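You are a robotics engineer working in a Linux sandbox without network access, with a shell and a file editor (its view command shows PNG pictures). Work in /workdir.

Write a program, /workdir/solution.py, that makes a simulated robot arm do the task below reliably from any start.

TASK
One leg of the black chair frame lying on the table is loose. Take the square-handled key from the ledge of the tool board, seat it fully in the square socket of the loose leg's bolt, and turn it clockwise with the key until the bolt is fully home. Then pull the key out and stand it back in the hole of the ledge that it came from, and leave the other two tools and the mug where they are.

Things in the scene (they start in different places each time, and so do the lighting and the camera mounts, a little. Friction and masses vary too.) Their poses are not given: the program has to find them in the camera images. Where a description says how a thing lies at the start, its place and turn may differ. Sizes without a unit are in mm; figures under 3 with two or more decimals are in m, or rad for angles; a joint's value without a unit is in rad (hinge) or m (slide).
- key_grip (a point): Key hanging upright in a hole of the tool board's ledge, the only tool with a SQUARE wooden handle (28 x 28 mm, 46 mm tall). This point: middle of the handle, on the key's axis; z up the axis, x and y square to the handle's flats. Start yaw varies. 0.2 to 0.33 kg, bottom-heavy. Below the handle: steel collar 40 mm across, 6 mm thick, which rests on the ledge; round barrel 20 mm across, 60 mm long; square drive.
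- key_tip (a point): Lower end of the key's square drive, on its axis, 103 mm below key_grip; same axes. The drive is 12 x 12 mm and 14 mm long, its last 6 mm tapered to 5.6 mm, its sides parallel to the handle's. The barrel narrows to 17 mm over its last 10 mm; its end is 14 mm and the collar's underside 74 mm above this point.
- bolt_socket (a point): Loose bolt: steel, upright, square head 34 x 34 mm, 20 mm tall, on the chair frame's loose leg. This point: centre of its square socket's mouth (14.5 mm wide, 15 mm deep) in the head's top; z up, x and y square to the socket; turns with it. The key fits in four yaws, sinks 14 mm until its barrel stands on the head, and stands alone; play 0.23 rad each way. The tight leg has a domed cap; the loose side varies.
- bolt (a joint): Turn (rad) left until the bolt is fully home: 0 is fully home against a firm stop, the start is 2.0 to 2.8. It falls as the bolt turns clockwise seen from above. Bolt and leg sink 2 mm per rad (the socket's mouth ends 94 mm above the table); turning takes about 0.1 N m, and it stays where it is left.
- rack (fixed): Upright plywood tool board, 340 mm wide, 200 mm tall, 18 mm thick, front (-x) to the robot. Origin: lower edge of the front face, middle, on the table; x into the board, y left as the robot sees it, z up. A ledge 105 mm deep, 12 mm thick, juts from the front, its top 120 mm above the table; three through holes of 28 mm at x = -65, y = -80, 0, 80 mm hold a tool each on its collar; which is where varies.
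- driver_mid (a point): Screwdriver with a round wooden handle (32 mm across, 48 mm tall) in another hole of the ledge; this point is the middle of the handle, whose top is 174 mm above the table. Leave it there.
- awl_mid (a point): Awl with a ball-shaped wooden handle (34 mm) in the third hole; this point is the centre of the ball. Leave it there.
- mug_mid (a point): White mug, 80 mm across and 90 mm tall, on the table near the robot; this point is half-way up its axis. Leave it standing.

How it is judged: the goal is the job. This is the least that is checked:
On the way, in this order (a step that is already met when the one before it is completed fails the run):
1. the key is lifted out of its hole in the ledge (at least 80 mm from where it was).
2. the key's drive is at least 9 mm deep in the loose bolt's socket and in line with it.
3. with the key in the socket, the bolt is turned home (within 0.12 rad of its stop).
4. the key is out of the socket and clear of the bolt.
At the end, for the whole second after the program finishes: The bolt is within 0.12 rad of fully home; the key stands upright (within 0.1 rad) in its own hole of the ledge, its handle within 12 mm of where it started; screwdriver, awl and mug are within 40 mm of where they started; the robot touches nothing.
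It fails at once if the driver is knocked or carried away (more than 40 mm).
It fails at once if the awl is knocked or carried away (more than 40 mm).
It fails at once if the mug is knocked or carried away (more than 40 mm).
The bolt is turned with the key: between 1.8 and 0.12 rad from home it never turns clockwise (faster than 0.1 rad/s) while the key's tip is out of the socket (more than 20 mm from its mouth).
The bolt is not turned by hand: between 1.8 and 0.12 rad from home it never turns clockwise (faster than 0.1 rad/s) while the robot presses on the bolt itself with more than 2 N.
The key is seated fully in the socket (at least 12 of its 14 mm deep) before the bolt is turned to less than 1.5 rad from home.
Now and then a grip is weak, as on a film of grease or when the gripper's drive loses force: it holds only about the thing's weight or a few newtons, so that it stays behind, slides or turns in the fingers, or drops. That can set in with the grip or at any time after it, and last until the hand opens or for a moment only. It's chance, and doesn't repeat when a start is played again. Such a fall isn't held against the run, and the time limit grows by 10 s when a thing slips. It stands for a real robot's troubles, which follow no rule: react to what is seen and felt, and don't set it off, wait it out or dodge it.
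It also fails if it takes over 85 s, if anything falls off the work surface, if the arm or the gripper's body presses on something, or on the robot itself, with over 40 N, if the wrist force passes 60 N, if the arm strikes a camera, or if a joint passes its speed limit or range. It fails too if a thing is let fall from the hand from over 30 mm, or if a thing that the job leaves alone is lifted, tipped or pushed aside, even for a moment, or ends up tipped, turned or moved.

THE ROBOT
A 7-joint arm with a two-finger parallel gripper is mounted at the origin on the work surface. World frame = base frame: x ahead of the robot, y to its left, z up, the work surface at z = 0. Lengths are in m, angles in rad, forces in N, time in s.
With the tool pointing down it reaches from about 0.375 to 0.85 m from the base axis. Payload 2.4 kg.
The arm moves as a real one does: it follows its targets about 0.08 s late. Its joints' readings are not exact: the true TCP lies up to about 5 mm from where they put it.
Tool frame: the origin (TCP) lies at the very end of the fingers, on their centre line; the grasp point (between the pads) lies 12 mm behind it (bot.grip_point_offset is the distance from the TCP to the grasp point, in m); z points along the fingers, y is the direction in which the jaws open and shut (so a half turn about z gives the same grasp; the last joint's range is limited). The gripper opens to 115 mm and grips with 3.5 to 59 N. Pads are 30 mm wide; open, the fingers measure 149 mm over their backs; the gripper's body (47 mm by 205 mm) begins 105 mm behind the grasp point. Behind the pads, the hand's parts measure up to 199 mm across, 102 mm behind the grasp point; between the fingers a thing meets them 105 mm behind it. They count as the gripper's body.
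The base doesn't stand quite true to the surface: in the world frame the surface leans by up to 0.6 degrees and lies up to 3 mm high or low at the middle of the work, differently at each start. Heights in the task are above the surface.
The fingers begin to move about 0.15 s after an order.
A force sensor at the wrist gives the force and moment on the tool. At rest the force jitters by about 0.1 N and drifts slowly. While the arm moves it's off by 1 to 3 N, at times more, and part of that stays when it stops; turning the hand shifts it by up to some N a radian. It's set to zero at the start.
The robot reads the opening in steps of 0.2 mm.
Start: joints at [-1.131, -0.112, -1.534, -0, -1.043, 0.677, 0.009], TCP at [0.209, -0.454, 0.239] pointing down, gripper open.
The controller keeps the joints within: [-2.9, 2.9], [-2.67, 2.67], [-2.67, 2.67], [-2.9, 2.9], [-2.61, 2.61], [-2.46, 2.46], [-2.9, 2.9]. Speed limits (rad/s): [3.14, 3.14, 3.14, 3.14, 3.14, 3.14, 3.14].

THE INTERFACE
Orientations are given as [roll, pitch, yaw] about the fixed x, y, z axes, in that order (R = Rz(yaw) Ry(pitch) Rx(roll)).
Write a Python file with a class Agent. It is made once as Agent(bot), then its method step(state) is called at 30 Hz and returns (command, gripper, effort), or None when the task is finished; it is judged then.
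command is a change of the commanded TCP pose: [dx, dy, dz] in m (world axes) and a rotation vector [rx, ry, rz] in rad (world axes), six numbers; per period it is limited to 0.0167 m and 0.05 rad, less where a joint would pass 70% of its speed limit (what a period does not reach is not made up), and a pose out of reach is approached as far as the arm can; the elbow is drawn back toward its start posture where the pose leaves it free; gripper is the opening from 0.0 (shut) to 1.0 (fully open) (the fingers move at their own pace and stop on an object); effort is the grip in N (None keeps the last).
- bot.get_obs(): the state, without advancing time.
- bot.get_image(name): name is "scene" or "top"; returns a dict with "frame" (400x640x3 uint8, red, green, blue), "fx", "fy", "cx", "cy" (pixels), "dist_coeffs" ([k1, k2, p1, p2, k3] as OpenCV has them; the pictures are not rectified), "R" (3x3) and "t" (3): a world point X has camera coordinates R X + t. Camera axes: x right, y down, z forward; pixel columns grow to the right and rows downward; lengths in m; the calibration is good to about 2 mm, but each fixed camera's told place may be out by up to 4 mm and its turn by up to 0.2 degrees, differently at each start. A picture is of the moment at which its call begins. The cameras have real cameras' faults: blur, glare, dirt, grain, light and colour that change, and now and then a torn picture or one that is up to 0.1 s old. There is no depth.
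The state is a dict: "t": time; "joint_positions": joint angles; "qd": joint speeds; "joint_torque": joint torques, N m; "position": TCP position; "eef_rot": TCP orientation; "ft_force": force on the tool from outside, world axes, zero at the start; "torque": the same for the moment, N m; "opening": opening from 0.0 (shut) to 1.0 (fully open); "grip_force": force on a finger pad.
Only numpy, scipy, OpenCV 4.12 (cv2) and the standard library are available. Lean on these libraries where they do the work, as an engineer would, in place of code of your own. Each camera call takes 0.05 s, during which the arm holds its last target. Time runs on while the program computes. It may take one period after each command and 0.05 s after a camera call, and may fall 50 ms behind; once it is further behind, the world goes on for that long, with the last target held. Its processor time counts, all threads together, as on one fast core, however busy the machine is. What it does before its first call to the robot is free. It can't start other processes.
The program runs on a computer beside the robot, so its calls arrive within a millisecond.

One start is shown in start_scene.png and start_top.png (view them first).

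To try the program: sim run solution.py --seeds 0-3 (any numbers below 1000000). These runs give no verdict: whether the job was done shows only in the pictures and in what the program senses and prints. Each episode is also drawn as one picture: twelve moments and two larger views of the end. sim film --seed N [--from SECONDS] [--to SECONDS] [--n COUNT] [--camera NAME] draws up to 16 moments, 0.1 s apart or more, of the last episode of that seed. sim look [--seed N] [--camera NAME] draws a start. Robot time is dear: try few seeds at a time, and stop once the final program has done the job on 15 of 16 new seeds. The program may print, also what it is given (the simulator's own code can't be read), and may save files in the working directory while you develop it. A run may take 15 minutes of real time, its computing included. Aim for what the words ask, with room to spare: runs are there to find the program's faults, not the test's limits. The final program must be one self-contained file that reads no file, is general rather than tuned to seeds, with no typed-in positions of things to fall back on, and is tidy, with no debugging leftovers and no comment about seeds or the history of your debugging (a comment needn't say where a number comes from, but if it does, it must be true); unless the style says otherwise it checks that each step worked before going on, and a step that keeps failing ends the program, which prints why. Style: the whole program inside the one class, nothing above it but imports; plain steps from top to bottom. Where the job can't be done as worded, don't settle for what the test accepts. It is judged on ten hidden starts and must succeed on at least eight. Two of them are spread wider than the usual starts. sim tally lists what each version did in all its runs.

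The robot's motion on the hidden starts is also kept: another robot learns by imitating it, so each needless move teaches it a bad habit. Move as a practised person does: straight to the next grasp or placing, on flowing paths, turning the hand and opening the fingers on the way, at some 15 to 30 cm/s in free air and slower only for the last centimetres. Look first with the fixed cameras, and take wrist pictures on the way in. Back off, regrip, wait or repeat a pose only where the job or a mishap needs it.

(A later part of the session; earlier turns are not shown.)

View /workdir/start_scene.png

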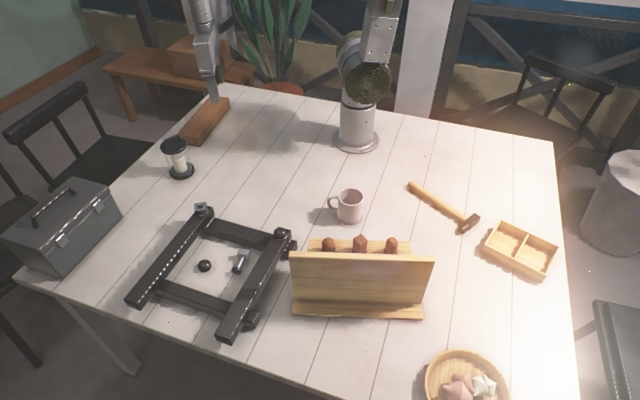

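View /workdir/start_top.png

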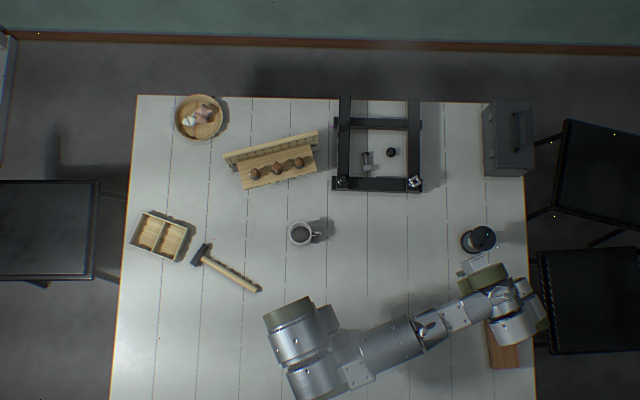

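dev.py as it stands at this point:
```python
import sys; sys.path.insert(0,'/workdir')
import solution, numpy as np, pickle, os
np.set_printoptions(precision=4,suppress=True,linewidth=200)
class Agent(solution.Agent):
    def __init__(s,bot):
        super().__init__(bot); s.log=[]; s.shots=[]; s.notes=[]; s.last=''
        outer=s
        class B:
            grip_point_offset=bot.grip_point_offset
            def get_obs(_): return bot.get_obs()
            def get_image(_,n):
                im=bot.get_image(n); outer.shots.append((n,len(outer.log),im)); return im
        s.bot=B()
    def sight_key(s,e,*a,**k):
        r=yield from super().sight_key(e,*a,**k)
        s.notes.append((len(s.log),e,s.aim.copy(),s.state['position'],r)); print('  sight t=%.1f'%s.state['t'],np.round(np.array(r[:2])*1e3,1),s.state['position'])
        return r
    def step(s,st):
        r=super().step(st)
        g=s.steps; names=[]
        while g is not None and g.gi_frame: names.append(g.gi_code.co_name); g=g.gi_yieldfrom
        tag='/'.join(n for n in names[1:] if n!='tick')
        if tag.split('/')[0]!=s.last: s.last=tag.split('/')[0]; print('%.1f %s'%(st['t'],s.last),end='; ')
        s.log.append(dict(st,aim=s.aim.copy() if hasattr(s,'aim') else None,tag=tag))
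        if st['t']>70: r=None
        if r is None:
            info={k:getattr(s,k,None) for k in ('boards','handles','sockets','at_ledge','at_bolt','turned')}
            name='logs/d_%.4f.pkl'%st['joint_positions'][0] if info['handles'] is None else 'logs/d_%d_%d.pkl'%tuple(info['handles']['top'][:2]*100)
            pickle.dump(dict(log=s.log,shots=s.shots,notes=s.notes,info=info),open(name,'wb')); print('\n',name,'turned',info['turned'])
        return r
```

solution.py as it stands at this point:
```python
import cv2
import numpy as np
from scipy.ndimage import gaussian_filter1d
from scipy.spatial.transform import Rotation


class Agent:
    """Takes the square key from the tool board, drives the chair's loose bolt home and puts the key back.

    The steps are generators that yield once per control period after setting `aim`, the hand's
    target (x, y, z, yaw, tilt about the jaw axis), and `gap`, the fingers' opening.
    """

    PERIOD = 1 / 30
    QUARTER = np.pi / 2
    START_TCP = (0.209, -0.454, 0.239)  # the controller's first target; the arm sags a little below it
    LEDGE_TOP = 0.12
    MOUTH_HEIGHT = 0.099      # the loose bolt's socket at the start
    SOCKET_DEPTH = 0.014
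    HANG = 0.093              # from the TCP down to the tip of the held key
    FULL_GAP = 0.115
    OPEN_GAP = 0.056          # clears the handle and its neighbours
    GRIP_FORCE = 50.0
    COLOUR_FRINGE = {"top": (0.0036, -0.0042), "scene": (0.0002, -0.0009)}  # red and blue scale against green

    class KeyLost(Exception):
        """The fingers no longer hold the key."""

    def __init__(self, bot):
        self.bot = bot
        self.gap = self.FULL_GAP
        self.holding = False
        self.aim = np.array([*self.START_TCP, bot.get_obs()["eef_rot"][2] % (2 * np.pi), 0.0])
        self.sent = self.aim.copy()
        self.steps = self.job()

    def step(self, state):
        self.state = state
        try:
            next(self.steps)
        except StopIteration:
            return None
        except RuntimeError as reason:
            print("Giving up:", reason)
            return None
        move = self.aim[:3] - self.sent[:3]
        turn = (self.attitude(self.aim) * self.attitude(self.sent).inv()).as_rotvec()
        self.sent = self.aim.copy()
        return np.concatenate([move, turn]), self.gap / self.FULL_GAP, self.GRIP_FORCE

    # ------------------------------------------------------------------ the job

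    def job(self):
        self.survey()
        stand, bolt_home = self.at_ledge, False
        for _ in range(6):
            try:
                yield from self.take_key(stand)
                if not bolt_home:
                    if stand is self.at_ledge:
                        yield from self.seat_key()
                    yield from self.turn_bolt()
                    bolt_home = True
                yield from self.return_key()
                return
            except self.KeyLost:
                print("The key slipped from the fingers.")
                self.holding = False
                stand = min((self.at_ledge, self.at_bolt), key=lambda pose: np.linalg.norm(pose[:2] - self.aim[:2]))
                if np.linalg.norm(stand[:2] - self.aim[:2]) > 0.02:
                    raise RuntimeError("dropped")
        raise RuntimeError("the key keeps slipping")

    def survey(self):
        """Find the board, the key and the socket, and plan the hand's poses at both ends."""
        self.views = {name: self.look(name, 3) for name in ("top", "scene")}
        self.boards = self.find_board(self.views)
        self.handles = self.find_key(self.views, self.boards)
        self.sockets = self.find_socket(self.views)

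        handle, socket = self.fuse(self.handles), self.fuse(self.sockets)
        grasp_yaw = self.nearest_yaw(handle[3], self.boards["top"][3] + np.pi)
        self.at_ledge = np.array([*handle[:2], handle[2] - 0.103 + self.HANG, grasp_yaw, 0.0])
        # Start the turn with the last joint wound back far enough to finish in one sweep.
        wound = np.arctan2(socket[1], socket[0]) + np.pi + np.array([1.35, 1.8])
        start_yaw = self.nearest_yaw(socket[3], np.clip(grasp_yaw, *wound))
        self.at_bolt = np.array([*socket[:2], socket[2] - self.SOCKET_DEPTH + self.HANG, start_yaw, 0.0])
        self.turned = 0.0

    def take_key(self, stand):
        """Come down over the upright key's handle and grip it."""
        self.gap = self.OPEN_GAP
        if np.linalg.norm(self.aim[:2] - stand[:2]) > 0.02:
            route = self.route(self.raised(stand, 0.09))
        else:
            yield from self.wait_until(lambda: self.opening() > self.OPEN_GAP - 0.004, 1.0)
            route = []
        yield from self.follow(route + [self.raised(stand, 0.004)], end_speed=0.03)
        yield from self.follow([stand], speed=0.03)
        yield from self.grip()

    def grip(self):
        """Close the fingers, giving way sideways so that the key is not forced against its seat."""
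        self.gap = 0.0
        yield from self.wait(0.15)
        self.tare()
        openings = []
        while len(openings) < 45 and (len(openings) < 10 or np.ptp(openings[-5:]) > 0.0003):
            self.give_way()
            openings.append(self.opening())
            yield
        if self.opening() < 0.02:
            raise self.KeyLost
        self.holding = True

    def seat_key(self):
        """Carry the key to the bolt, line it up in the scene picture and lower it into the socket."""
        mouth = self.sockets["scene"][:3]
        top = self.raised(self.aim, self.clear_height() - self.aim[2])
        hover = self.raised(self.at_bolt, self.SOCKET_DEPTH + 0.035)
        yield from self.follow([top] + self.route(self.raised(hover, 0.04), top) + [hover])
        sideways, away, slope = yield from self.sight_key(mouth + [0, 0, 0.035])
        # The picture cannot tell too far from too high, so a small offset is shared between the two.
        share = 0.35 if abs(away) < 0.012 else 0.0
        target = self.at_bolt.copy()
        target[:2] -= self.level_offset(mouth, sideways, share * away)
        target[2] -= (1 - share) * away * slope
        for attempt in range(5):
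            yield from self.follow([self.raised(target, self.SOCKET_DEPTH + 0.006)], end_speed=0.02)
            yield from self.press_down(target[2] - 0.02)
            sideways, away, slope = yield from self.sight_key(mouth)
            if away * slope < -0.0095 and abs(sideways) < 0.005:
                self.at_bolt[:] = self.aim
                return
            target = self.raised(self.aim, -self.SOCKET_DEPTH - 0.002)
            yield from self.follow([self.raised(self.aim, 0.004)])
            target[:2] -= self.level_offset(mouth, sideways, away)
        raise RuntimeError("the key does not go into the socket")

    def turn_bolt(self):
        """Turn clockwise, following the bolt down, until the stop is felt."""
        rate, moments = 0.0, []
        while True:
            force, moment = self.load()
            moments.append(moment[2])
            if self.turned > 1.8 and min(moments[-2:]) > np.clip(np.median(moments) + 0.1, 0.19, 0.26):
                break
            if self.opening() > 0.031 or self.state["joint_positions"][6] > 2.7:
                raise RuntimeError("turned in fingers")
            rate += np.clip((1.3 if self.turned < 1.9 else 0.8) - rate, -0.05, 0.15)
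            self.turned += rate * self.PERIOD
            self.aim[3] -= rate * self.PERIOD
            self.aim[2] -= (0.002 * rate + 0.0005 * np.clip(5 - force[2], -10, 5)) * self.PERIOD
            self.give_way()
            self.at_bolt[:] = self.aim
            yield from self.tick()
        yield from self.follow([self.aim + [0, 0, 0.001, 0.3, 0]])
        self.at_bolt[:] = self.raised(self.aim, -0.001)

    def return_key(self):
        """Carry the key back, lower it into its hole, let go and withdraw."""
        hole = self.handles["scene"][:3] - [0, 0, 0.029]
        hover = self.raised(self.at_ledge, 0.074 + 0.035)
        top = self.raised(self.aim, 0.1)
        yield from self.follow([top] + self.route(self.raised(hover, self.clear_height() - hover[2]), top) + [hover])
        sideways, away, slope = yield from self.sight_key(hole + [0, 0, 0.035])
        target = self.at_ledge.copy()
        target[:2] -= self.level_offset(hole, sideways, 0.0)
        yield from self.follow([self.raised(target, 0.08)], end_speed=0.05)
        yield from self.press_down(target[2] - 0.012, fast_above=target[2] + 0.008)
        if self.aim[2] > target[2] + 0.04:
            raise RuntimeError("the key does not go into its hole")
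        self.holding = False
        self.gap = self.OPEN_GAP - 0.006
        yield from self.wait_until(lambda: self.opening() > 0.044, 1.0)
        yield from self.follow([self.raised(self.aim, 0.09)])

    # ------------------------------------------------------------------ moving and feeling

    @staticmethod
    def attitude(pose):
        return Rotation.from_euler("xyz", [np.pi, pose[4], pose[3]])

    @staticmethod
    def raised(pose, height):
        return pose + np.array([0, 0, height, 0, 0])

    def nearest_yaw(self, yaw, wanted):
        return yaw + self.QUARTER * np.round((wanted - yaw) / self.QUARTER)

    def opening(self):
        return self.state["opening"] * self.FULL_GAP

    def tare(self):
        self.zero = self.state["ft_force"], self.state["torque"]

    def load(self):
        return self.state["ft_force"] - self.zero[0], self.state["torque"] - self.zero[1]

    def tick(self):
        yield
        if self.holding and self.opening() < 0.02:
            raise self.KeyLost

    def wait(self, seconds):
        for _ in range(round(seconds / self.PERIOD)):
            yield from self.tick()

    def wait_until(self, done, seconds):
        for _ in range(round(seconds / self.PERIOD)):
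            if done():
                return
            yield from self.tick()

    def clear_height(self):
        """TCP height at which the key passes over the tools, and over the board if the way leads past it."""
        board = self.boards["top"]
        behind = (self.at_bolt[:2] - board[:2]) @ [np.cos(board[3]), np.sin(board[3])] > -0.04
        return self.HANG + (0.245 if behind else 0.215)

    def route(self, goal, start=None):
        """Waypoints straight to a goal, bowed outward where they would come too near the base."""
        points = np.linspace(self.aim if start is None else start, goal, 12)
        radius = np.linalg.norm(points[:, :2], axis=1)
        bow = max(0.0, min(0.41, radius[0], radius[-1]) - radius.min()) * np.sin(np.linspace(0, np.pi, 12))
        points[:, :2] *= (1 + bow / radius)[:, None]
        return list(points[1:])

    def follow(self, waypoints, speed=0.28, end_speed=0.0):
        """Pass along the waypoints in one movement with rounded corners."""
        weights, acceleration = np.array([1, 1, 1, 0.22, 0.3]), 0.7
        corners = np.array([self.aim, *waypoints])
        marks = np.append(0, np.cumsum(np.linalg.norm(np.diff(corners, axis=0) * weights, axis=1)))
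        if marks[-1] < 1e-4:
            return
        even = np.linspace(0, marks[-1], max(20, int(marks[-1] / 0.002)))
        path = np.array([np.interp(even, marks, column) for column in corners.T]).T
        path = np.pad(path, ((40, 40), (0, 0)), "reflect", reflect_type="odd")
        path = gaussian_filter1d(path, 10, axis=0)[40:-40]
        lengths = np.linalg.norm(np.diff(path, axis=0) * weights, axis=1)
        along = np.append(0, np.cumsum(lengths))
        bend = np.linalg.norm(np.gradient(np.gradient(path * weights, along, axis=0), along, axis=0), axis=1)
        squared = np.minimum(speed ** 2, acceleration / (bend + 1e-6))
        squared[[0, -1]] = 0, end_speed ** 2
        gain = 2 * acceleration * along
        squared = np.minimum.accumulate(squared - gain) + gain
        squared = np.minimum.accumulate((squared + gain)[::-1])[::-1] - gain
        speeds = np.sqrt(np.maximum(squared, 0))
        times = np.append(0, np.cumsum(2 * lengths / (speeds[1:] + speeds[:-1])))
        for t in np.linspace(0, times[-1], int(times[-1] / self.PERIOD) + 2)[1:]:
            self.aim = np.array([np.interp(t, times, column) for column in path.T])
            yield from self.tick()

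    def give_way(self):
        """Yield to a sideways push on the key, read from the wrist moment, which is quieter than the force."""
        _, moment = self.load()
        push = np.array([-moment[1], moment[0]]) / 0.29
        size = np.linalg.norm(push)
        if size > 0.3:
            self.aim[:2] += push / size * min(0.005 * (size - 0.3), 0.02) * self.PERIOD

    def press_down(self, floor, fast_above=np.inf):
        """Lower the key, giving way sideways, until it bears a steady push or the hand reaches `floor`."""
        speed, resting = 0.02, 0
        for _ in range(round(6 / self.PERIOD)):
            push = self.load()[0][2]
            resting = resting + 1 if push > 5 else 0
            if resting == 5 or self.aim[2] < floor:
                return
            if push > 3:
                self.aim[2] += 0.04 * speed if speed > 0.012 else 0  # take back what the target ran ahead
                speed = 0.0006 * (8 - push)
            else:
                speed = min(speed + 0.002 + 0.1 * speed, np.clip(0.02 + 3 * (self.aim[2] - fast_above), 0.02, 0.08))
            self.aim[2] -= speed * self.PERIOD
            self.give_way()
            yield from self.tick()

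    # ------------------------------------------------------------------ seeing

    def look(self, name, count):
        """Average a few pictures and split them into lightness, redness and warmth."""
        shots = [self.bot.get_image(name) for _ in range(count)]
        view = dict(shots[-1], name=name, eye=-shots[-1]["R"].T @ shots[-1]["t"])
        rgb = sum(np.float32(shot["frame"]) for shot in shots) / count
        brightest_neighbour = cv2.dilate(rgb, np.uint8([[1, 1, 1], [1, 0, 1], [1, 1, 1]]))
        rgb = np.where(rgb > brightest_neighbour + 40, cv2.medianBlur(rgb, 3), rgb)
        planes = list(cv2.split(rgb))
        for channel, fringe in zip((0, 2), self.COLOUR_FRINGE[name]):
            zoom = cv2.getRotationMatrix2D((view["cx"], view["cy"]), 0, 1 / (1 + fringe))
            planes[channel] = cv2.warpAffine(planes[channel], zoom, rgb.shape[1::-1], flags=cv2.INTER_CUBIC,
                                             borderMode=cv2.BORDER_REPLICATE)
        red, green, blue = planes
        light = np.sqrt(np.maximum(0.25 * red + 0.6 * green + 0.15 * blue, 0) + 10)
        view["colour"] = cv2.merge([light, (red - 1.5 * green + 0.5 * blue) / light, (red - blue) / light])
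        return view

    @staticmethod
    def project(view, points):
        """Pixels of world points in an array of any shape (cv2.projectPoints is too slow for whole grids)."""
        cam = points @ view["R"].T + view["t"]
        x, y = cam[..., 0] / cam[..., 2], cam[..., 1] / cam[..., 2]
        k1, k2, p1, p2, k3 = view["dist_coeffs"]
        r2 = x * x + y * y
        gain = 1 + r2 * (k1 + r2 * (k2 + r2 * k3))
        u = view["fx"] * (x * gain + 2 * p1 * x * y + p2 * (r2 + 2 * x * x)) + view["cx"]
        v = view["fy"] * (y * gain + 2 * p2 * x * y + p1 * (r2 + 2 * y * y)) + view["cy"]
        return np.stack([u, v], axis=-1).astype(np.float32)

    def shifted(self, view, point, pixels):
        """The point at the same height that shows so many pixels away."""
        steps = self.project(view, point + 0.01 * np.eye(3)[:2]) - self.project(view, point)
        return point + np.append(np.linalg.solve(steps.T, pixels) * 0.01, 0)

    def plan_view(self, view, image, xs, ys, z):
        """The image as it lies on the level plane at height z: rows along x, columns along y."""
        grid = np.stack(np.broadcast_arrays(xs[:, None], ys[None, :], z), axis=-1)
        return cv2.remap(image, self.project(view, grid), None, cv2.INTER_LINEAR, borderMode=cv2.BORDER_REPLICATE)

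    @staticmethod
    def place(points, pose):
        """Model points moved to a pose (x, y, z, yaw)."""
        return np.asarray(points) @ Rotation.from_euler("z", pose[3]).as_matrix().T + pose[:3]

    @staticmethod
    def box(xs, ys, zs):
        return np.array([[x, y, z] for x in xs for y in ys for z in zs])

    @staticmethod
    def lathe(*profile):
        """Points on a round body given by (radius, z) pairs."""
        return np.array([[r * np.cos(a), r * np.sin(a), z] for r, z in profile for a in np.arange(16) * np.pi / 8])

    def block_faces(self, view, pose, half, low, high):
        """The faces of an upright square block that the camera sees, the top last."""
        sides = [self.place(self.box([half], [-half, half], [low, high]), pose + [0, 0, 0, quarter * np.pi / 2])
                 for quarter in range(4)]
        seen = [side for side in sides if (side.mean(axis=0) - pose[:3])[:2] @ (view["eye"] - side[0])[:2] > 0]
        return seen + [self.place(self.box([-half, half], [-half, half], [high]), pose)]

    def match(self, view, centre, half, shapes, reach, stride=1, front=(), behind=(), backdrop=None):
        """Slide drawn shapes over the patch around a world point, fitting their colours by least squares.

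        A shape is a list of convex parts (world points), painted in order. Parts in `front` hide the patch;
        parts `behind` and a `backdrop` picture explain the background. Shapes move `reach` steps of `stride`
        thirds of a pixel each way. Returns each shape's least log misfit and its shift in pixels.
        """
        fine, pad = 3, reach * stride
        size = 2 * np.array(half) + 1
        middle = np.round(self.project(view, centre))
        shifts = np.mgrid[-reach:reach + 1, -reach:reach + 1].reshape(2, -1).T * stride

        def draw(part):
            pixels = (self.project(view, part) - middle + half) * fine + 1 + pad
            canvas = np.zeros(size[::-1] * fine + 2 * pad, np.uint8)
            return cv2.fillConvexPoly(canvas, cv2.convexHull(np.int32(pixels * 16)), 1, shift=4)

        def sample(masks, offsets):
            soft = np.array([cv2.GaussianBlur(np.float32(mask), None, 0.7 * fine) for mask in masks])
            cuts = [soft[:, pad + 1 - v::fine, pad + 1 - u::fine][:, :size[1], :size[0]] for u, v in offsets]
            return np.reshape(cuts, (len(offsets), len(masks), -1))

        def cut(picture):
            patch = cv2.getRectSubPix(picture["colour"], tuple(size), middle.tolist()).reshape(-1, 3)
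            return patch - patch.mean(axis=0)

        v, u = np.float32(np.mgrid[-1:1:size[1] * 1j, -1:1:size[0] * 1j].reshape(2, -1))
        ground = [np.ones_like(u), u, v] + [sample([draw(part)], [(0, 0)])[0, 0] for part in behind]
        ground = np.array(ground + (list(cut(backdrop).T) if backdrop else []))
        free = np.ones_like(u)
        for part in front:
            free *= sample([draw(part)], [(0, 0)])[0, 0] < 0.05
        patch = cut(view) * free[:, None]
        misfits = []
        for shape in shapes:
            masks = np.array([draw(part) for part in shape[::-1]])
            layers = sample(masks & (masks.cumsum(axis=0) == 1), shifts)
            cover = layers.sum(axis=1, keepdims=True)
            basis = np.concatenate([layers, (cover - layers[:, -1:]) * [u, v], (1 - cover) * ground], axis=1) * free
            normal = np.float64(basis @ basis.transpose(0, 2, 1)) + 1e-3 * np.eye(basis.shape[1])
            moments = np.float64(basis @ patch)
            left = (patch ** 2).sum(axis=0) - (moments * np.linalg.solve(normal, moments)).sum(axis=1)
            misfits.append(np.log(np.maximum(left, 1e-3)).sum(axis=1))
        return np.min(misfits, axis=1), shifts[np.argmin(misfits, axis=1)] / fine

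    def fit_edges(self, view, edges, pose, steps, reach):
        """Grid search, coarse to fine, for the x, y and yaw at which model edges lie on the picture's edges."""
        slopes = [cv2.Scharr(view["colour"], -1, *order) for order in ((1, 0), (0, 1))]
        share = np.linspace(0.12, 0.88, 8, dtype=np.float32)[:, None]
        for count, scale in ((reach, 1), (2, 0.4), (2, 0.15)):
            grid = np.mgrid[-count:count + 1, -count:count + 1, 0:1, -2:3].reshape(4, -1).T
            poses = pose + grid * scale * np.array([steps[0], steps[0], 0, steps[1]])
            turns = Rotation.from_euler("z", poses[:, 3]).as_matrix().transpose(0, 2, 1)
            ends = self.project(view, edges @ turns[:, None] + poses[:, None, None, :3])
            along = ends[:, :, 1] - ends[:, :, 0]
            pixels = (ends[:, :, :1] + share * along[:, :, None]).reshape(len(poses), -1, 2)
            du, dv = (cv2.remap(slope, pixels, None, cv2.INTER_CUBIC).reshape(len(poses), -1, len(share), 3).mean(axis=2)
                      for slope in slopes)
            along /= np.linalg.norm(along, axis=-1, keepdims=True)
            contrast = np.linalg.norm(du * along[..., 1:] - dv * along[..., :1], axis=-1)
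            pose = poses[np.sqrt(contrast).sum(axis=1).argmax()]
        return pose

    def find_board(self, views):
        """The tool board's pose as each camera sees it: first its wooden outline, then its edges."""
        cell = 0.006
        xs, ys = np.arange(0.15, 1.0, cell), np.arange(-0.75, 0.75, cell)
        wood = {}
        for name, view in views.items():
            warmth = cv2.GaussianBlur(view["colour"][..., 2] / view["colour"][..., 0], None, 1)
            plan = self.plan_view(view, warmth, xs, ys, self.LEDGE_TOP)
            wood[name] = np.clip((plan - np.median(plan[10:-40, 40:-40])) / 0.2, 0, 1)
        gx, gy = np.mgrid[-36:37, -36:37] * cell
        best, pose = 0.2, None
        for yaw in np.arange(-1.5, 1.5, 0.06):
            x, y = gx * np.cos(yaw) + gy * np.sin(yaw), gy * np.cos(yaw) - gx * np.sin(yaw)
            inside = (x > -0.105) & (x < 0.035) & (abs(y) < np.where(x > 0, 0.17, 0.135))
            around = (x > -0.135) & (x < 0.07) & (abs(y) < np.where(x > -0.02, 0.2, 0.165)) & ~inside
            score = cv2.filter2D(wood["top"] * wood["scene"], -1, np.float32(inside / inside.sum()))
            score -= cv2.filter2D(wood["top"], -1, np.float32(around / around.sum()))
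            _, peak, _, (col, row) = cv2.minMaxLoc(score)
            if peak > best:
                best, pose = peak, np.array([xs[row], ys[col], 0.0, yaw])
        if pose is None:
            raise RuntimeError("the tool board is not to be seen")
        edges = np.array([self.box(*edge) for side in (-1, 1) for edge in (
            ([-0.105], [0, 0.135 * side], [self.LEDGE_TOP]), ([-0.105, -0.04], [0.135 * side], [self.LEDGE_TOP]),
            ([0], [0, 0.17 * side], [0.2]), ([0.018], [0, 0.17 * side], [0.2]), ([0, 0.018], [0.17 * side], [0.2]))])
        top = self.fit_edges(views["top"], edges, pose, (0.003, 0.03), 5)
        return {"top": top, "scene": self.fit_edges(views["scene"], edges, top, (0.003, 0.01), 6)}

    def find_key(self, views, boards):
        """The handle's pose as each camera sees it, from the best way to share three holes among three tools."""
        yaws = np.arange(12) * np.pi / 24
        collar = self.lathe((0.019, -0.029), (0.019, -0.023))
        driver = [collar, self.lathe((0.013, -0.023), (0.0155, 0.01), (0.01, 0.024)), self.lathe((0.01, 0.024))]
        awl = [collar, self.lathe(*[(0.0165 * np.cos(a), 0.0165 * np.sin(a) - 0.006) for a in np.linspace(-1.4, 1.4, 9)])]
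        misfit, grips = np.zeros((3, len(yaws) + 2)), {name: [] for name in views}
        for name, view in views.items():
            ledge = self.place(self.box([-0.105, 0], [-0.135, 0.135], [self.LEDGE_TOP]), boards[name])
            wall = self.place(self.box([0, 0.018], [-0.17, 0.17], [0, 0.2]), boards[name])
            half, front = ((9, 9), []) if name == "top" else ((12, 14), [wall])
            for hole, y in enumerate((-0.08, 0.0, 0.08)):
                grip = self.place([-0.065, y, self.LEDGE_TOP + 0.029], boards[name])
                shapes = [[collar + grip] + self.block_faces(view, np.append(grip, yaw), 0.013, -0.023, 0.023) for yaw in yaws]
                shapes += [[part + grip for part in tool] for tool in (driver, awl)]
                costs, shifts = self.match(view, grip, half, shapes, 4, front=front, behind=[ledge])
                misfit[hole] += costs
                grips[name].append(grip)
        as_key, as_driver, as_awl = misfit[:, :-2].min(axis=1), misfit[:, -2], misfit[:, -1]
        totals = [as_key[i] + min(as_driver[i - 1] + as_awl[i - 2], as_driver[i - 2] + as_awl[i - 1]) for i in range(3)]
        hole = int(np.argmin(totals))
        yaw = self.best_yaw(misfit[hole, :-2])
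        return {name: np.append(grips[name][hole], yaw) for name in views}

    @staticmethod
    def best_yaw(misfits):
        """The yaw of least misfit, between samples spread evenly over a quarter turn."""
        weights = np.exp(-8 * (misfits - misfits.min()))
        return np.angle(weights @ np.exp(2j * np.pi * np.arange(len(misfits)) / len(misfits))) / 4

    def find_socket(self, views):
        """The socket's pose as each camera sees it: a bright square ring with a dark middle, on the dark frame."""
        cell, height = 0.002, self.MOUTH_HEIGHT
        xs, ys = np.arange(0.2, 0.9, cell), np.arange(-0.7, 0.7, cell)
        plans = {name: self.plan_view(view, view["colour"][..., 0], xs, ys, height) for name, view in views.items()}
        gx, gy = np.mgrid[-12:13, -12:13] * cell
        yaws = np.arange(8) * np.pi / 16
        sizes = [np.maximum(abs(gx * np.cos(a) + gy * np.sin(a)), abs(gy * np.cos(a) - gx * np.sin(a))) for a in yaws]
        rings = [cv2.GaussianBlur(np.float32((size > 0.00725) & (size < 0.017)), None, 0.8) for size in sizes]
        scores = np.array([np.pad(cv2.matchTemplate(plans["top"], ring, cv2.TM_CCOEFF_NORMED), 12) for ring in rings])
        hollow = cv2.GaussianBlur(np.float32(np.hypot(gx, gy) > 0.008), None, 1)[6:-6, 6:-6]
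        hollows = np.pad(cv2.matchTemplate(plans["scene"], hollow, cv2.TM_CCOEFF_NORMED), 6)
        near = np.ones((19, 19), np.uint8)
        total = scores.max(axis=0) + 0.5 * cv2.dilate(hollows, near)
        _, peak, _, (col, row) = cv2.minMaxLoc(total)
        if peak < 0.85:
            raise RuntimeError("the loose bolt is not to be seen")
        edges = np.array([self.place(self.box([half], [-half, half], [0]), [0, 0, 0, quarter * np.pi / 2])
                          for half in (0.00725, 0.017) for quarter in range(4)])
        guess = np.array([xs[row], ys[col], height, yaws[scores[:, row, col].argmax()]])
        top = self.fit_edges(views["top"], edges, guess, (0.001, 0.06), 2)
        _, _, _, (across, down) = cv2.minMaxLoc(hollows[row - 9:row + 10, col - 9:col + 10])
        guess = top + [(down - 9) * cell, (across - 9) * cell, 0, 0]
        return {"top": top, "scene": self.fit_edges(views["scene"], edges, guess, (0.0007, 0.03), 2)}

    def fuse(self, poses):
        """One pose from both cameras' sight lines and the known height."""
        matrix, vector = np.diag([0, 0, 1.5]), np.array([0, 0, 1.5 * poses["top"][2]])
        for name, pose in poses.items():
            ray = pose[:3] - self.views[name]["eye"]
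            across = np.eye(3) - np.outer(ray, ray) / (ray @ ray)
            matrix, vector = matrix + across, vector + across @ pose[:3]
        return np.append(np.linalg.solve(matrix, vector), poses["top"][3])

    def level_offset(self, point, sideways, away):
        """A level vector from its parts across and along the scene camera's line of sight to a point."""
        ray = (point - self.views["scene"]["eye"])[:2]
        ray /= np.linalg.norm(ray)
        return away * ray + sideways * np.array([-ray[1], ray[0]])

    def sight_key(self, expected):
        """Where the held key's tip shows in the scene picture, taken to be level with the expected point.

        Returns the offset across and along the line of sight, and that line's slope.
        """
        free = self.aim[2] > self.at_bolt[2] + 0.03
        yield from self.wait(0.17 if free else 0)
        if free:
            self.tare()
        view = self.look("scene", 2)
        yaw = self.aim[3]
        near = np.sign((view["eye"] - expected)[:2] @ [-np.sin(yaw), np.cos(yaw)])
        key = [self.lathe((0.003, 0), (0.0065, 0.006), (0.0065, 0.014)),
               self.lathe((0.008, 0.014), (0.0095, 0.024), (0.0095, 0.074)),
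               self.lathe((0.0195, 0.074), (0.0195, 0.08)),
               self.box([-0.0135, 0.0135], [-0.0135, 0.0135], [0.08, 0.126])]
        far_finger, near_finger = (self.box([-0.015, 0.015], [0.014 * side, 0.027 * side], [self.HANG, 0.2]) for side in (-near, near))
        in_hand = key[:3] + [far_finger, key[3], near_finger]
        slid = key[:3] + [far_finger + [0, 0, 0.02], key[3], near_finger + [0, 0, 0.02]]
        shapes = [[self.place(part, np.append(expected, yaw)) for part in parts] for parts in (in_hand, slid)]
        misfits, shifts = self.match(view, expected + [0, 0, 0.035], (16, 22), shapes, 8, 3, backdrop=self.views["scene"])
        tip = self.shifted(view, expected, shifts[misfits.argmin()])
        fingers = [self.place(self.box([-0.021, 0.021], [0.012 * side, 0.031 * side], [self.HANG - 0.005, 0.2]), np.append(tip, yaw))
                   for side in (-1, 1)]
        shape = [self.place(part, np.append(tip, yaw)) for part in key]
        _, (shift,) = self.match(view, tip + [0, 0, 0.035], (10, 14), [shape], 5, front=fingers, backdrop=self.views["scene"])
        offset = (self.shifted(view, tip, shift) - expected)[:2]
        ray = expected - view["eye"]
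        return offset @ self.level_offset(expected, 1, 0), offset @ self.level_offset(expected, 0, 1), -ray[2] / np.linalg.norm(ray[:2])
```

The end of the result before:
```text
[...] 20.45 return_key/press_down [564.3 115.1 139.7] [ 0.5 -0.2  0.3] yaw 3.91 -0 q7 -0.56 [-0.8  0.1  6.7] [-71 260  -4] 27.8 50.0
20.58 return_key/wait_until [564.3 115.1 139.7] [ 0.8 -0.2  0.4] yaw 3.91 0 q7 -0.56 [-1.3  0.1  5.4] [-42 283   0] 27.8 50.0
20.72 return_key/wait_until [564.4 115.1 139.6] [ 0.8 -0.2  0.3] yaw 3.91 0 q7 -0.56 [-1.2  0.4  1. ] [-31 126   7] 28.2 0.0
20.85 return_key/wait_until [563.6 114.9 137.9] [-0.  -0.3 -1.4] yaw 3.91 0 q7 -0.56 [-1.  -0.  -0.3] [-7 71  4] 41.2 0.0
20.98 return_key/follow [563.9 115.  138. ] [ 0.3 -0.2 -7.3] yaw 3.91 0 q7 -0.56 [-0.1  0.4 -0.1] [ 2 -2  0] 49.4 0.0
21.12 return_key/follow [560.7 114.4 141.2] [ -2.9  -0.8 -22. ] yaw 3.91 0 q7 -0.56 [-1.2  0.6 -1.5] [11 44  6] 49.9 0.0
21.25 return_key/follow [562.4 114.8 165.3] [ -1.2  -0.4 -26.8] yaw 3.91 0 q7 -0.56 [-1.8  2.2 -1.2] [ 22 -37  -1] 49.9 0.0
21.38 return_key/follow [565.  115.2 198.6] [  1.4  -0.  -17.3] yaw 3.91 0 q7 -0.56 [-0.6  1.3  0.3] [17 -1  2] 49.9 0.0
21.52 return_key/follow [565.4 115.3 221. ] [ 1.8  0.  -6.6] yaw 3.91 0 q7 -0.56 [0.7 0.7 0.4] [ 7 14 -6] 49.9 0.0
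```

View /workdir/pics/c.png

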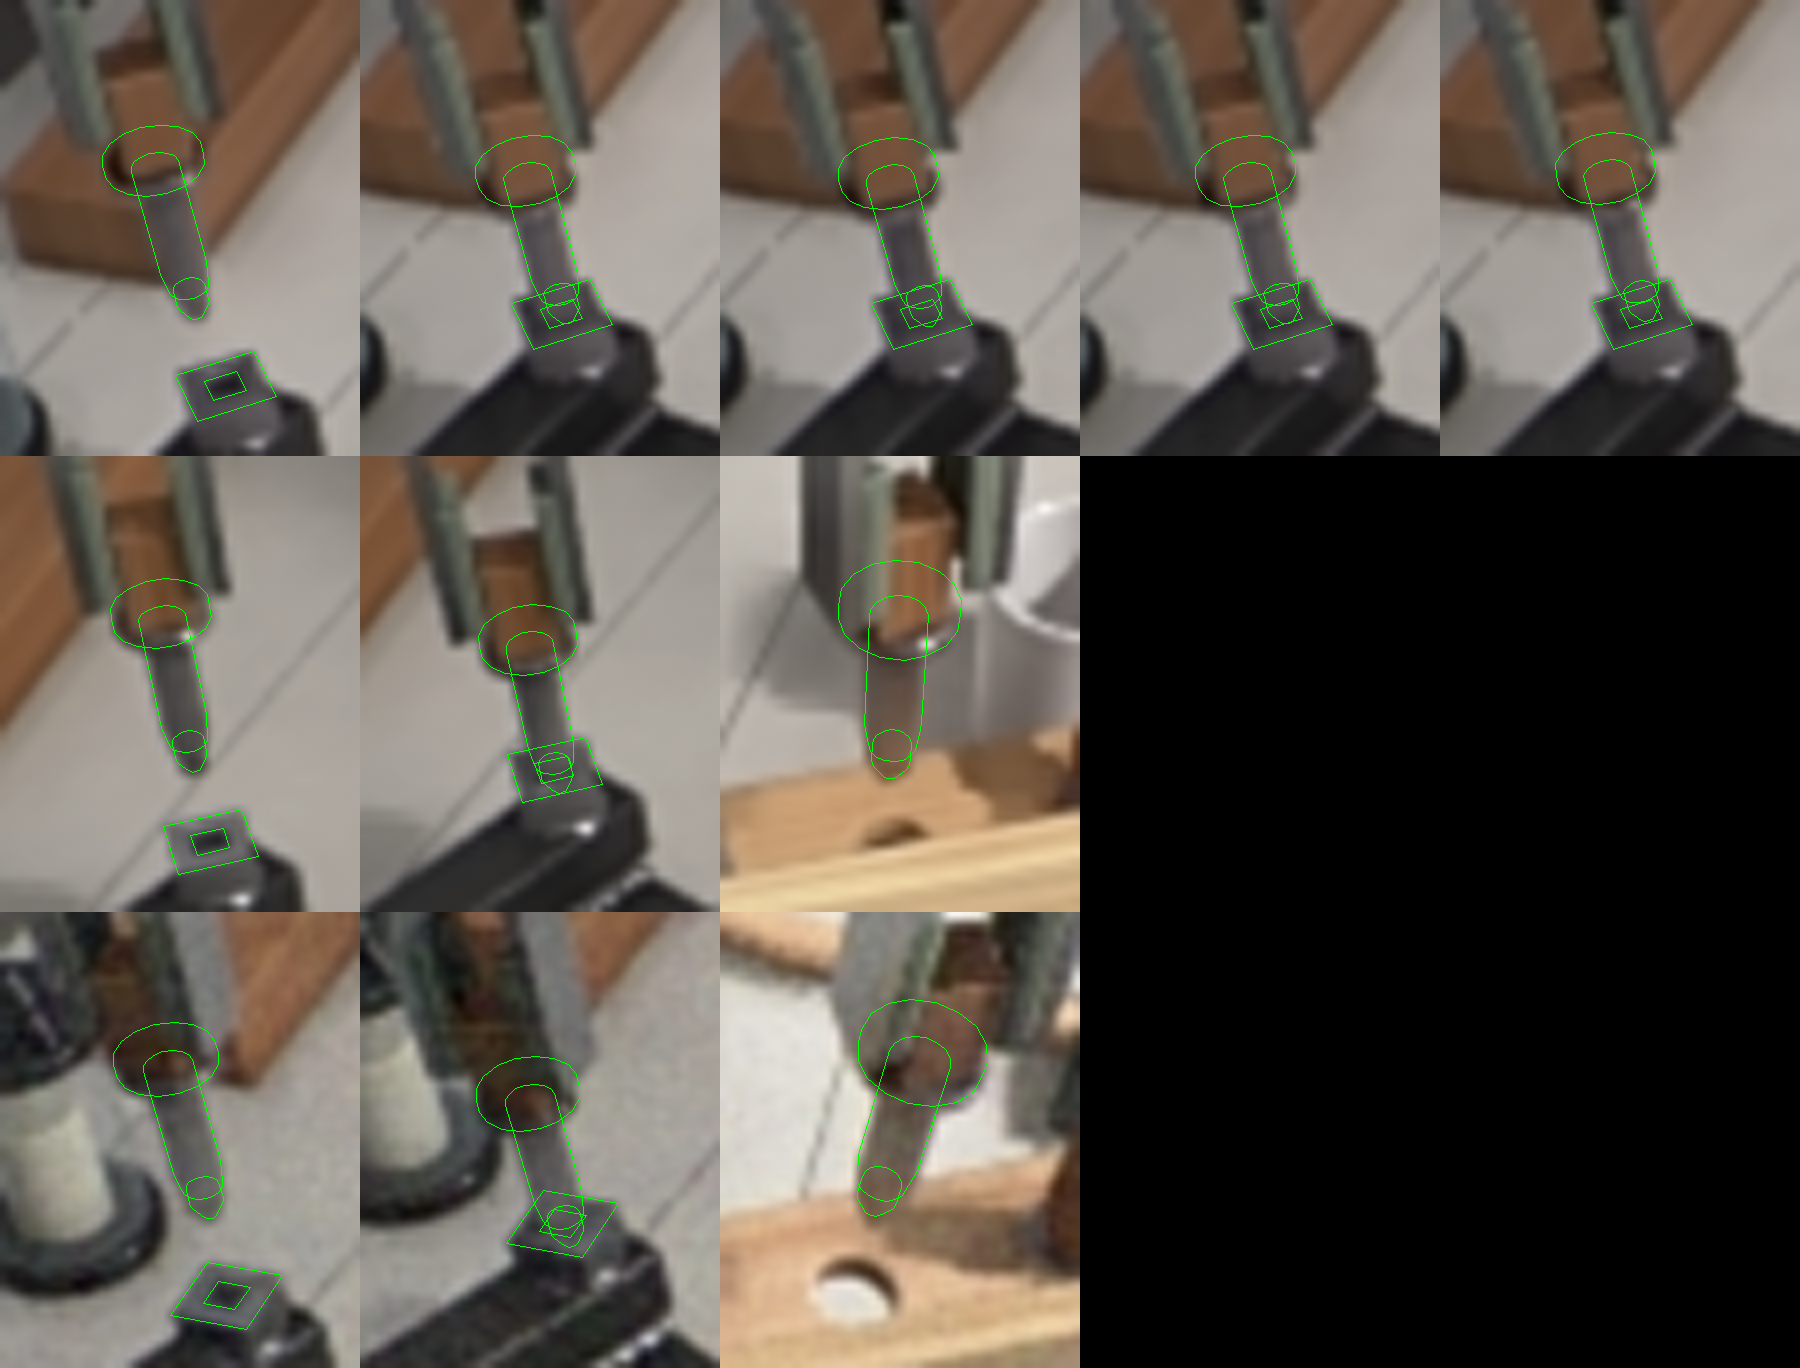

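```bash
cd /workdir; python3 - <<'E'
s=open('solution.py').read()
def R(a,b):
    global s
    assert a in s,a
    s=s.replace(a,b)
def S(a,b,new):
    global s
    i=s.index(a); j=s.index(b,i) if b else len(s); s=s[:i]+new+s[j:]
S("    def take_key","    # ------------------------------------------------------------------ moving",'''    def take_key(self, stand):
        """Come down over the upright key's handle and grip it."""
        self.holding, self.gap = False, self.OPEN_GAP
        if np.linalg.norm(self.aim[:2] - stand[:2]) > 0.02:
            route = self.route(self.raised(stand, 0.09))
        else:
            yield from self.wait_until(lambda: self.opening() > self.OPEN_GAP - 0.006, 1.5)
            route = [np.array([*stand[:2], self.aim[2], *stand[3:]])]
        yield from self.follow(route + [stand])
        self.gap = 0.0
        yield from self.wait(0.15)
        self.tare()
        for _ in range(45):  # give way while the fingers close, so as not to force the key against its seat
            self.give_way()
            yield from self.tick()
            if self.opening() < self.OPEN_GAP - 0.01 and np.ptp([s["opening"] for s in self.recent]) < 0.003:
                break
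        if not 0.025 < self.opening() < 0.031:
            raise self.KeyLost
        self.holding = True
        stand[:2] = self.aim[:2]

    def seat_key(self):
        """Carry the key to the bolt, line it up in the scene picture and lower it into the socket."""
        mouth = self.sockets["scene"][:3]
        if np.linalg.norm(self.aim[:2] - self.at_bolt[:2]) > 0.05:
            top = self.raised(self.aim, self.clear_height() - self.aim[2])
            route = [top] + self.route(self.raised(self.at_bolt, 0.09), top)
        else:
            route = [self.raised(self.aim, 0.03)]
        yield from self.follow(route + [self.raised(self.at_bolt, self.SOCKET_DEPTH + 0.035)])
        hover = yield from self.sight_key(mouth + [0, 0, 0.035])
        target = self.line_up(hover, mouth, 0.035, 0.35)
        yield from self.press_down(target, 0.004, 0.04)

        # Sunk into the socket, the tip lies well below the camera's line of sight to the mouth.
        miss = self.tip_offset(hover, mouth)
        if np.linalg.norm(miss - self.tip_offset_seated(mouth)) > 0.007:
            yield from self.feel_for_socket(miss)
        self.at_bolt[:3] = self.aim[:3]
        if abs(self.aim[2] - (hover[1][2] - 0.035 - self.SOCKET_DEPTH)) > 0.012:
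            print("slid")

    def feel_for_socket(self, miss):
        """Slide the tip over the bolt's head to where the socket should be, and on in a spiral, until it is in."""
        print("feel", miss)
        angles = np.arange(0, 4 * np.pi, 0.1)
        spiral = np.column_stack([np.cos(angles), np.sin(angles)]) * 0.0009 * angles[:, None]
        path = self.aim[:2] + np.vstack([[0, 0], spiral - miss])
        along = np.append(0, np.cumsum(np.linalg.norm(np.diff(path, axis=0), axis=1)))
        level = self.aim[2]
        for distance in np.arange(0, along[-1], 0.015 * self.PERIOD):
            self.aim[:2] = [np.interp(distance, along, column) for column in path.T]
            push = self.load()[0][2]
            self.aim[2] -= (0.012 if push < 1.5 else 0.0006 * (4 - push)) * self.PERIOD
            yield from self.tick()
            if self.aim[2] < level - 0.003 or np.linalg.norm(self.side_push()) > 6:
                self.aim[:2] = self.state["position"][:2]
                yield from self.press_down(self.aim.copy(), 0.0, 0.025)
                return
        raise RuntimeError("the key does not find the socket")

    def turn_bolt(self):
        """Turn clockwise, following the bolt down, until the stop is felt; then ease off."""
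        rate, moments = 0.0, []
        while True:
            force, moment = self.load()
            moments.append(moment[2])
            if self.turned > 1.8 and min(moments[-2:]) > np.clip(np.median(moments) + 0.1, 0.19, 0.26):
                break
            if self.opening() > 0.031 or self.state["joint_positions"][6] > 2.7:
                raise RuntimeError("turned in fingers")
            rate += np.clip((1.3 if self.turned < 1.9 else 0.8) - rate, -0.05, 0.15)
            self.turned += rate * self.PERIOD
            self.aim[3] -= rate * self.PERIOD
            self.aim[2] -= (0.002 * rate + 0.0005 * np.clip(5 - force[2], -10, 5)) * self.PERIOD
            self.give_way()
            self.at_bolt[:] = self.aim
            yield from self.tick()
        for _ in range(8):
            self.aim[3] += 0.028
            self.give_way()
            self.at_bolt[:] = self.aim
            yield from self.tick()

    def return_key(self):
        """Carry the key back, lower it into its hole, let go and withdraw."""
        hole = self.handles["scene"][:3] - [0, 0, 0.029]
        top = self.raised(self.aim, 0.08)
        route = self.route(self.raised(self.at_ledge, self.clear_height() - self.at_ledge[2]), top)
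        yield from self.follow([top] + route + [self.raised(self.at_ledge, 0.074 + 0.035)])
        hover = yield from self.sight_key(hole + [0, 0, 0.035])
        target = self.line_up(hover, hole, 0.035, 0.0)
        yield from self.press_down(self.raised(target, -0.074), 0.006, 0.02, top_speed=0.08)
        if self.aim[2] > target[2] - 0.045:
            raise RuntimeError("the key does not go into its hole")
        self.holding, self.gap = False, self.OPEN_GAP - 0.006
        yield from self.wait_until(lambda: self.opening() > 0.04, 1.5)
        yield from self.follow([self.raised(self.aim, 0.07)])

''')
R('''        self.state = state
''','''        self.state = state
        self.recent.append(state)
''')
R("        self.holding = False\n        self.aim =","        self.holding = False\n        self.recent = deque(maxlen=4)\n        self.aim =")
R("import cv2\n","from collections import deque\n\nimport cv2\n")
R('self.zero = self.state["ft_force"], self.state["torque"]','self.zero = [np.mean([s[name] for s in self.recent], axis=0) for name in ("ft_force", "torque")]')
R("def follow(self, waypoints, speed=0.28, end_speed=0.0):","def follow(self, waypoints, speed=0.28):")
R("0.22, 0.3]), 0.7","0.22, 0.3]), 0.6")
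R("squared[[0, -1]] = 0, end_speed ** 2","squared[[0, -1]] = 0")
S("        for t in np.linspace(0, times[-1]","    def give_way",'''        progress = np.interp(np.arange(-4 * self.PERIOD, times[-1] + 5 * self.PERIOD, self.PERIOD), times, along)
        for distance in np.convolve(progress, np.ones(5) / 5, "valid"):
            self.aim = np.array([np.interp(distance, along, column) for column in path.T])
            yield from self.tick()

''')
S("    def give_way","    # ------------------------------------------------------------------ seeing",'''    def side_push(self):
        """The sideways force on the key's tip, read from the wrist moment, which is quieter than the force."""
        moment = self.load()[1]
        return np.array([-moment[1], moment[0]]) / self.WRIST_TO_TIP

    def give_way(self):
        push = self.side_push()
        size = np.linalg.norm(push)
        if size > 0.3:
            self.aim[:2] += push / size * min(0.005 * (size - 0.3), 0.02) * self.PERIOD

    def press_down(self, target, slow_from, overrun, top_speed=0.1):
        """Lower the key over the target, giving way sideways, until it bears a steady push.

        It creeps from `slow_from` above the target and stops `overrun` below it at the latest.
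        """
        speed, resting, sidestep = 0.0, 0, target[:2] - self.aim[:2]
        for _ in range(round(6 / self.PERIOD)):
            push = self.load()[0][2]
            resting = resting + 1 if push > 5 else 0
            if resting == 4 or self.aim[2] < target[2] - overrun:
                return
            if push > 3.5:
                self.aim[2] += 0.04 * speed if speed > 0.012 else 0  # take back what the target ran ahead
                speed = 0.0006 * (8 - push)
            else:
                gain = 0.012 if self.aim[2] > target[2] + slow_from else 0.004
                speed = min(speed + gain, np.clip(0.022 + 5 * (self.aim[2] - target[2] - slow_from), 0.022, top_speed))
            self.aim[:3] += [*(0.2 * sidestep), -speed * self.PERIOD]
            sidestep *= 0.8
            self.give_way()
            yield from self.tick()

''')
R("    FULL_GAP =","    WRIST_TO_TIP = 0.29\n    FULL_GAP =")
S("    def level_offset","        view = self.look(\"scene\", 2)",'''    def tip_offset(self, sighting, point):
        """Where the line of sight to the key's tip now meets the level of a point, from that point."""
        seen_tip, seen_from = sighting
        ray = seen_tip + self.state["position"] - seen_from - self.views["scene"]["eye"]
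        to_point = point - self.views["scene"]["eye"]
        return (ray * to_point[2] / ray[2] - to_point)[:2]

    def tip_offset_seated(self, mouth):
        return self.tip_offset((mouth - [0, 0, self.SOCKET_DEPTH], self.state["position"]), mouth)

    def line_up(self, sighting, point, height, share):
        """The hand's pose that brings the tip, sighted about `height` above a point, onto that point.

        The picture cannot tell too far from too high: `share` of a small offset is put down to distance.
        """
        ray = point - self.views["scene"]["eye"]
        distance = np.linalg.norm(ray[:2])
        ahead = ray[:2] / distance
        seen_tip, seen_from = sighting
        offset = (seen_tip - point)[:2]
        away = offset @ ahead
        as_height = away * (1 - share if abs(away) < 0.014 else 1)
        correction = [*(offset - as_height * ahead), height - as_height * ray[2] / distance]
        return np.array([*(seen_from - correction), *self.aim[3:]])

    def sight_key(self, expected):
        """Find the held key in the scene picture; returns its tip, taken to be level with `expected`, and the TCP."""
        yield from self.wait(0.13)
        self.tare()
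''')
S("        offset = (self.shifted(view, tip, shift)",None,'''        return self.shifted(view, tip, shift), self.state["position"]
''')
open('solution.py','w').write(s)
s=open('dev.py').read()
R("np.round(np.array(r[:2])*1e3,1)","np.round((r[0]-e)[:2]*1e3,1)")
R("    def step(","""    def turn_bolt(s):
        m=s.sockets['scene'][:3]; h=s.notes[-1][4]; ray=(m-s.views['scene']['eye'])[:2]; ray/=np.linalg.norm(ray); F=np.array([ray,[-ray[1],ray[0]]])
        if s.turned==0: print('  seat resid(away,side)',(F@(s.tip_offset(h,m)-s.tip_offset_seated(m))*1e3).round(1),'moved',(F@(s.state['position']-h[1])[:2]*1e3).round(1),'z',round((s.state['position']-h[1])[2]*1e3+49,1),'seen',(F@(h[0]-m)[:2]*1e3).round(1))
        return (yield from super().turn_bolt())
    def step(""")
R("info['turned'])","info['turned'],'min grip',min([l['grip_force'] for l in s.log if l['tag'].split('/')[0] in ('seat_key','turn_bolt') or l['tag'].startswith('return_key/press')]+[99]),'endz',[round((l['position'][2]-s.at_ledge[2])*1e3,1) for l in s.log if l['tag']=='return_key/press_down'][-1:])")
open('dev.py','w').write(s)
E
sim run dev.py --seeds 3-10 | grep -v drawn
```

```text
seed 3: ran (26.18 s, 0.58 s of it while the program computed)
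  peaks (forces smoothed over 0.04 s; joint_speed as a share of its limit): {'wrist_N': 12.72, 'joint_speed': 0.42}
  printed:
    0.0 take_key; 6.2 seat_key;   sight t=11.2 [-1.5 -6. ] [ 0.4    -0.4234  0.2256]
      seat resid(away,side) [4.5 0.3] moved [ 2.9 -3.3] z -2.7 seen [5.1 3.6]
    13.1 turn_bolt; 16.1 return_key;   sight t=21.6 [-0.3  0.8] [0.5073 0.4419 0.2471]
    24.9 ; 
     logs/d_50_44.pkl turned 2.9216666666666735 min grip 49.88997459411621 endz [np.float64(0.1)]
seed 4: ran (24.43 s, 0.4 s of it while the program computed)
  peaks (forces smoothed over 0.04 s; joint_speed as a share of its limit): {'wrist_N': 12.34, 'joint_speed': 0.42}
  printed:
    0.0 take_key; 5.9 seat_key;   sight t=9.8 [-4.4 -2.5] [ 0.4476 -0.3129  0.2274]
      seat resid(away,side) [ 4. -0.] moved [-3.3  0.7] z 2.0 seen [ 5.  -0.7]
    11.3 turn_bolt; 14.6 return_key;   sight t=19.7 [31.9  3.3] [0.6055 0.2386 0.2478]
    23.1 ; 
     logs/d_60_23.pkl turned 3.1083333333333414 min grip 49.94009613990784 endz [np.float64(21.4)]
seed 5: ran (21.22 s, 0.39 s of it while the program computed)
  peaks (forces smoothed over 0.04 s; joint_speed as a share of its limit): {'wrist_N': 12.82, 'joint_speed': 0.41}
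  printed:
    0.0 take_key; 5.5 seat_key;   sight t=8.2 [-4.6 -4.1] [ 0.6189 -0.0424  0.2278]
      seat resid(away,side) [2.7 0.3] moved [-1.3 -1.1] z -2.4 seen [6.  1.5]
    9.7 turn_bolt; 13.1 return_key;   sight t=16.9 [-3.8 -1.2] [0.6598 0.1793 0.2462]
    19.9 ; 
     logs/d_65_17.pkl turned 3.2150000000000087 min grip 49.94578957557678 endz [np.float64(0.1)]
seed 6: ran (21.2 s, 0.53 s of it while the program computed)
  peaks (forces smoothed over 0.04 s; joint_speed as a share of its limit): {'wrist_N': 13.06, 'joint_speed': 0.41}
  printed:
    0.0 take_key; 5.3 seat_key;   sight t=8.2 [-3.4 -4.3] [ 0.6165 -0.0012  0.2266]
      seat resid(away,side) [2.6 0.4] moved [-1.7 -2. ] z -0.8 seen [4.9 2.4]
    9.8 turn_bolt; 13.3 return_key;   sight t=16.8 [-4.6 -3.8] [0.5692 0.221  0.2472]
    19.9 ; 
     logs/d_56_21.pkl turned 3.2683333333333424 min grip 49.98372137546539 endz [np.float64(-0.0)]
seed 7: ran (22.77 s, 0.44 s of it while the program computed)
  peaks (forces smoothed over 0.04 s; joint_speed as a share of its limit): {'wrist_N': 11.37, 'joint_speed': 0.42}
  printed:
    0.0 take_key; 5.5 seat_key;   sight t=9.2 [-5.9 -4.2] [ 0.5279 -0.2334  0.2272]
      seat resid(away,side) [3.6 0.5] moved [0.6 0.6] z -3.9 seen [ 7.2 -0.1]
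    11.0 turn_bolt; 14.0 return_key;   sight t=18.3 [-3.8 -2.3] [0.5441 0.2925 0.2487]
    21.5 ; 
     logs/d_54_29.pkl turned 2.841666666666673 min grip 49.7326397895813 endz [np.float64(-0.0)]
seed 8: ran (21.11 s, 0.44 s of it while the program computed)
  peaks (forces smoothed over 0.04 s; joint_speed as a share of its limit): {'wrist_N': 10.89, 'joint_speed': 0.41}
  printed:
    0.0 take_key; 5.4 seat_key;   sight t=8.7 [-6.9 -6.3] [ 0.5097 -0.1155  0.2256]
      seat resid(away,side) [4.8 0.5] moved [-3.5 -1.6] z -0.7 seen [9.1 2.1]
    10.2 turn_bolt; 12.9 return_key;   sight t=16.8 [-5.6 -2.8] [0.4816 0.2836 0.2463]
    19.8 ; 
     logs/d_47_28.pkl turned 2.681666666666672 min grip 49.376163482666016 endz [np.float64(-0.0)]
seed 9: ran (22.54 s, 0.47 s of it while the program computed)
  peaks (forces smoothed over 0.04 s; joint_speed as a share of its limit): {'wrist_N': 13.68, 'joint_speed': 0.41}
  printed:
    0.0 take_key; 5.7 seat_key;   sight t=8.7 [-1.5 -2.7] [ 0.6261 -0.068   0.2277]
      seat resid(away,side) [2.  0.4] moved [-0.3 -1.1] z -0.4 seen [2.7 1.5]
    10.4 turn_bolt; 13.6 return_key;   sight t=18.0 [ 1.3 -3.4] [0.4833 0.2247 0.2487]
    21.2 ; 
     logs/d_48_22.pkl turned 3.1083333333333414 min grip 49.933494329452515 endz [np.float64(-0.1)]
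seed 10: ran (22.35 s, 0.38 s of it while the program computed)
  peaks (forces smoothed over 0.04 s; joint_speed as a share of its limit): {'wrist_N': 12.57, 'joint_speed': 0.41}
  printed:
    0.0 take_key; 5.5 seat_key;   sight t=8.8 [-4.1 -2.3] [ 0.4647 -0.2557  0.226 ]
      seat resid(away,side) [3.6 0.5] moved [-1.3  1.1] z 0.3 seen [ 4.7 -0.6]
    10.4 turn_bolt; 13.6 return_key;   sight t=18.0 [-3.6 -2.1] [0.655  0.1418 0.246 ]
    21.1 ; 
     logs/d_65_14.pkl turned 3.0550000000000077 min grip 49.890897274017334 endz [np.float64(0.1)]
8 run
```

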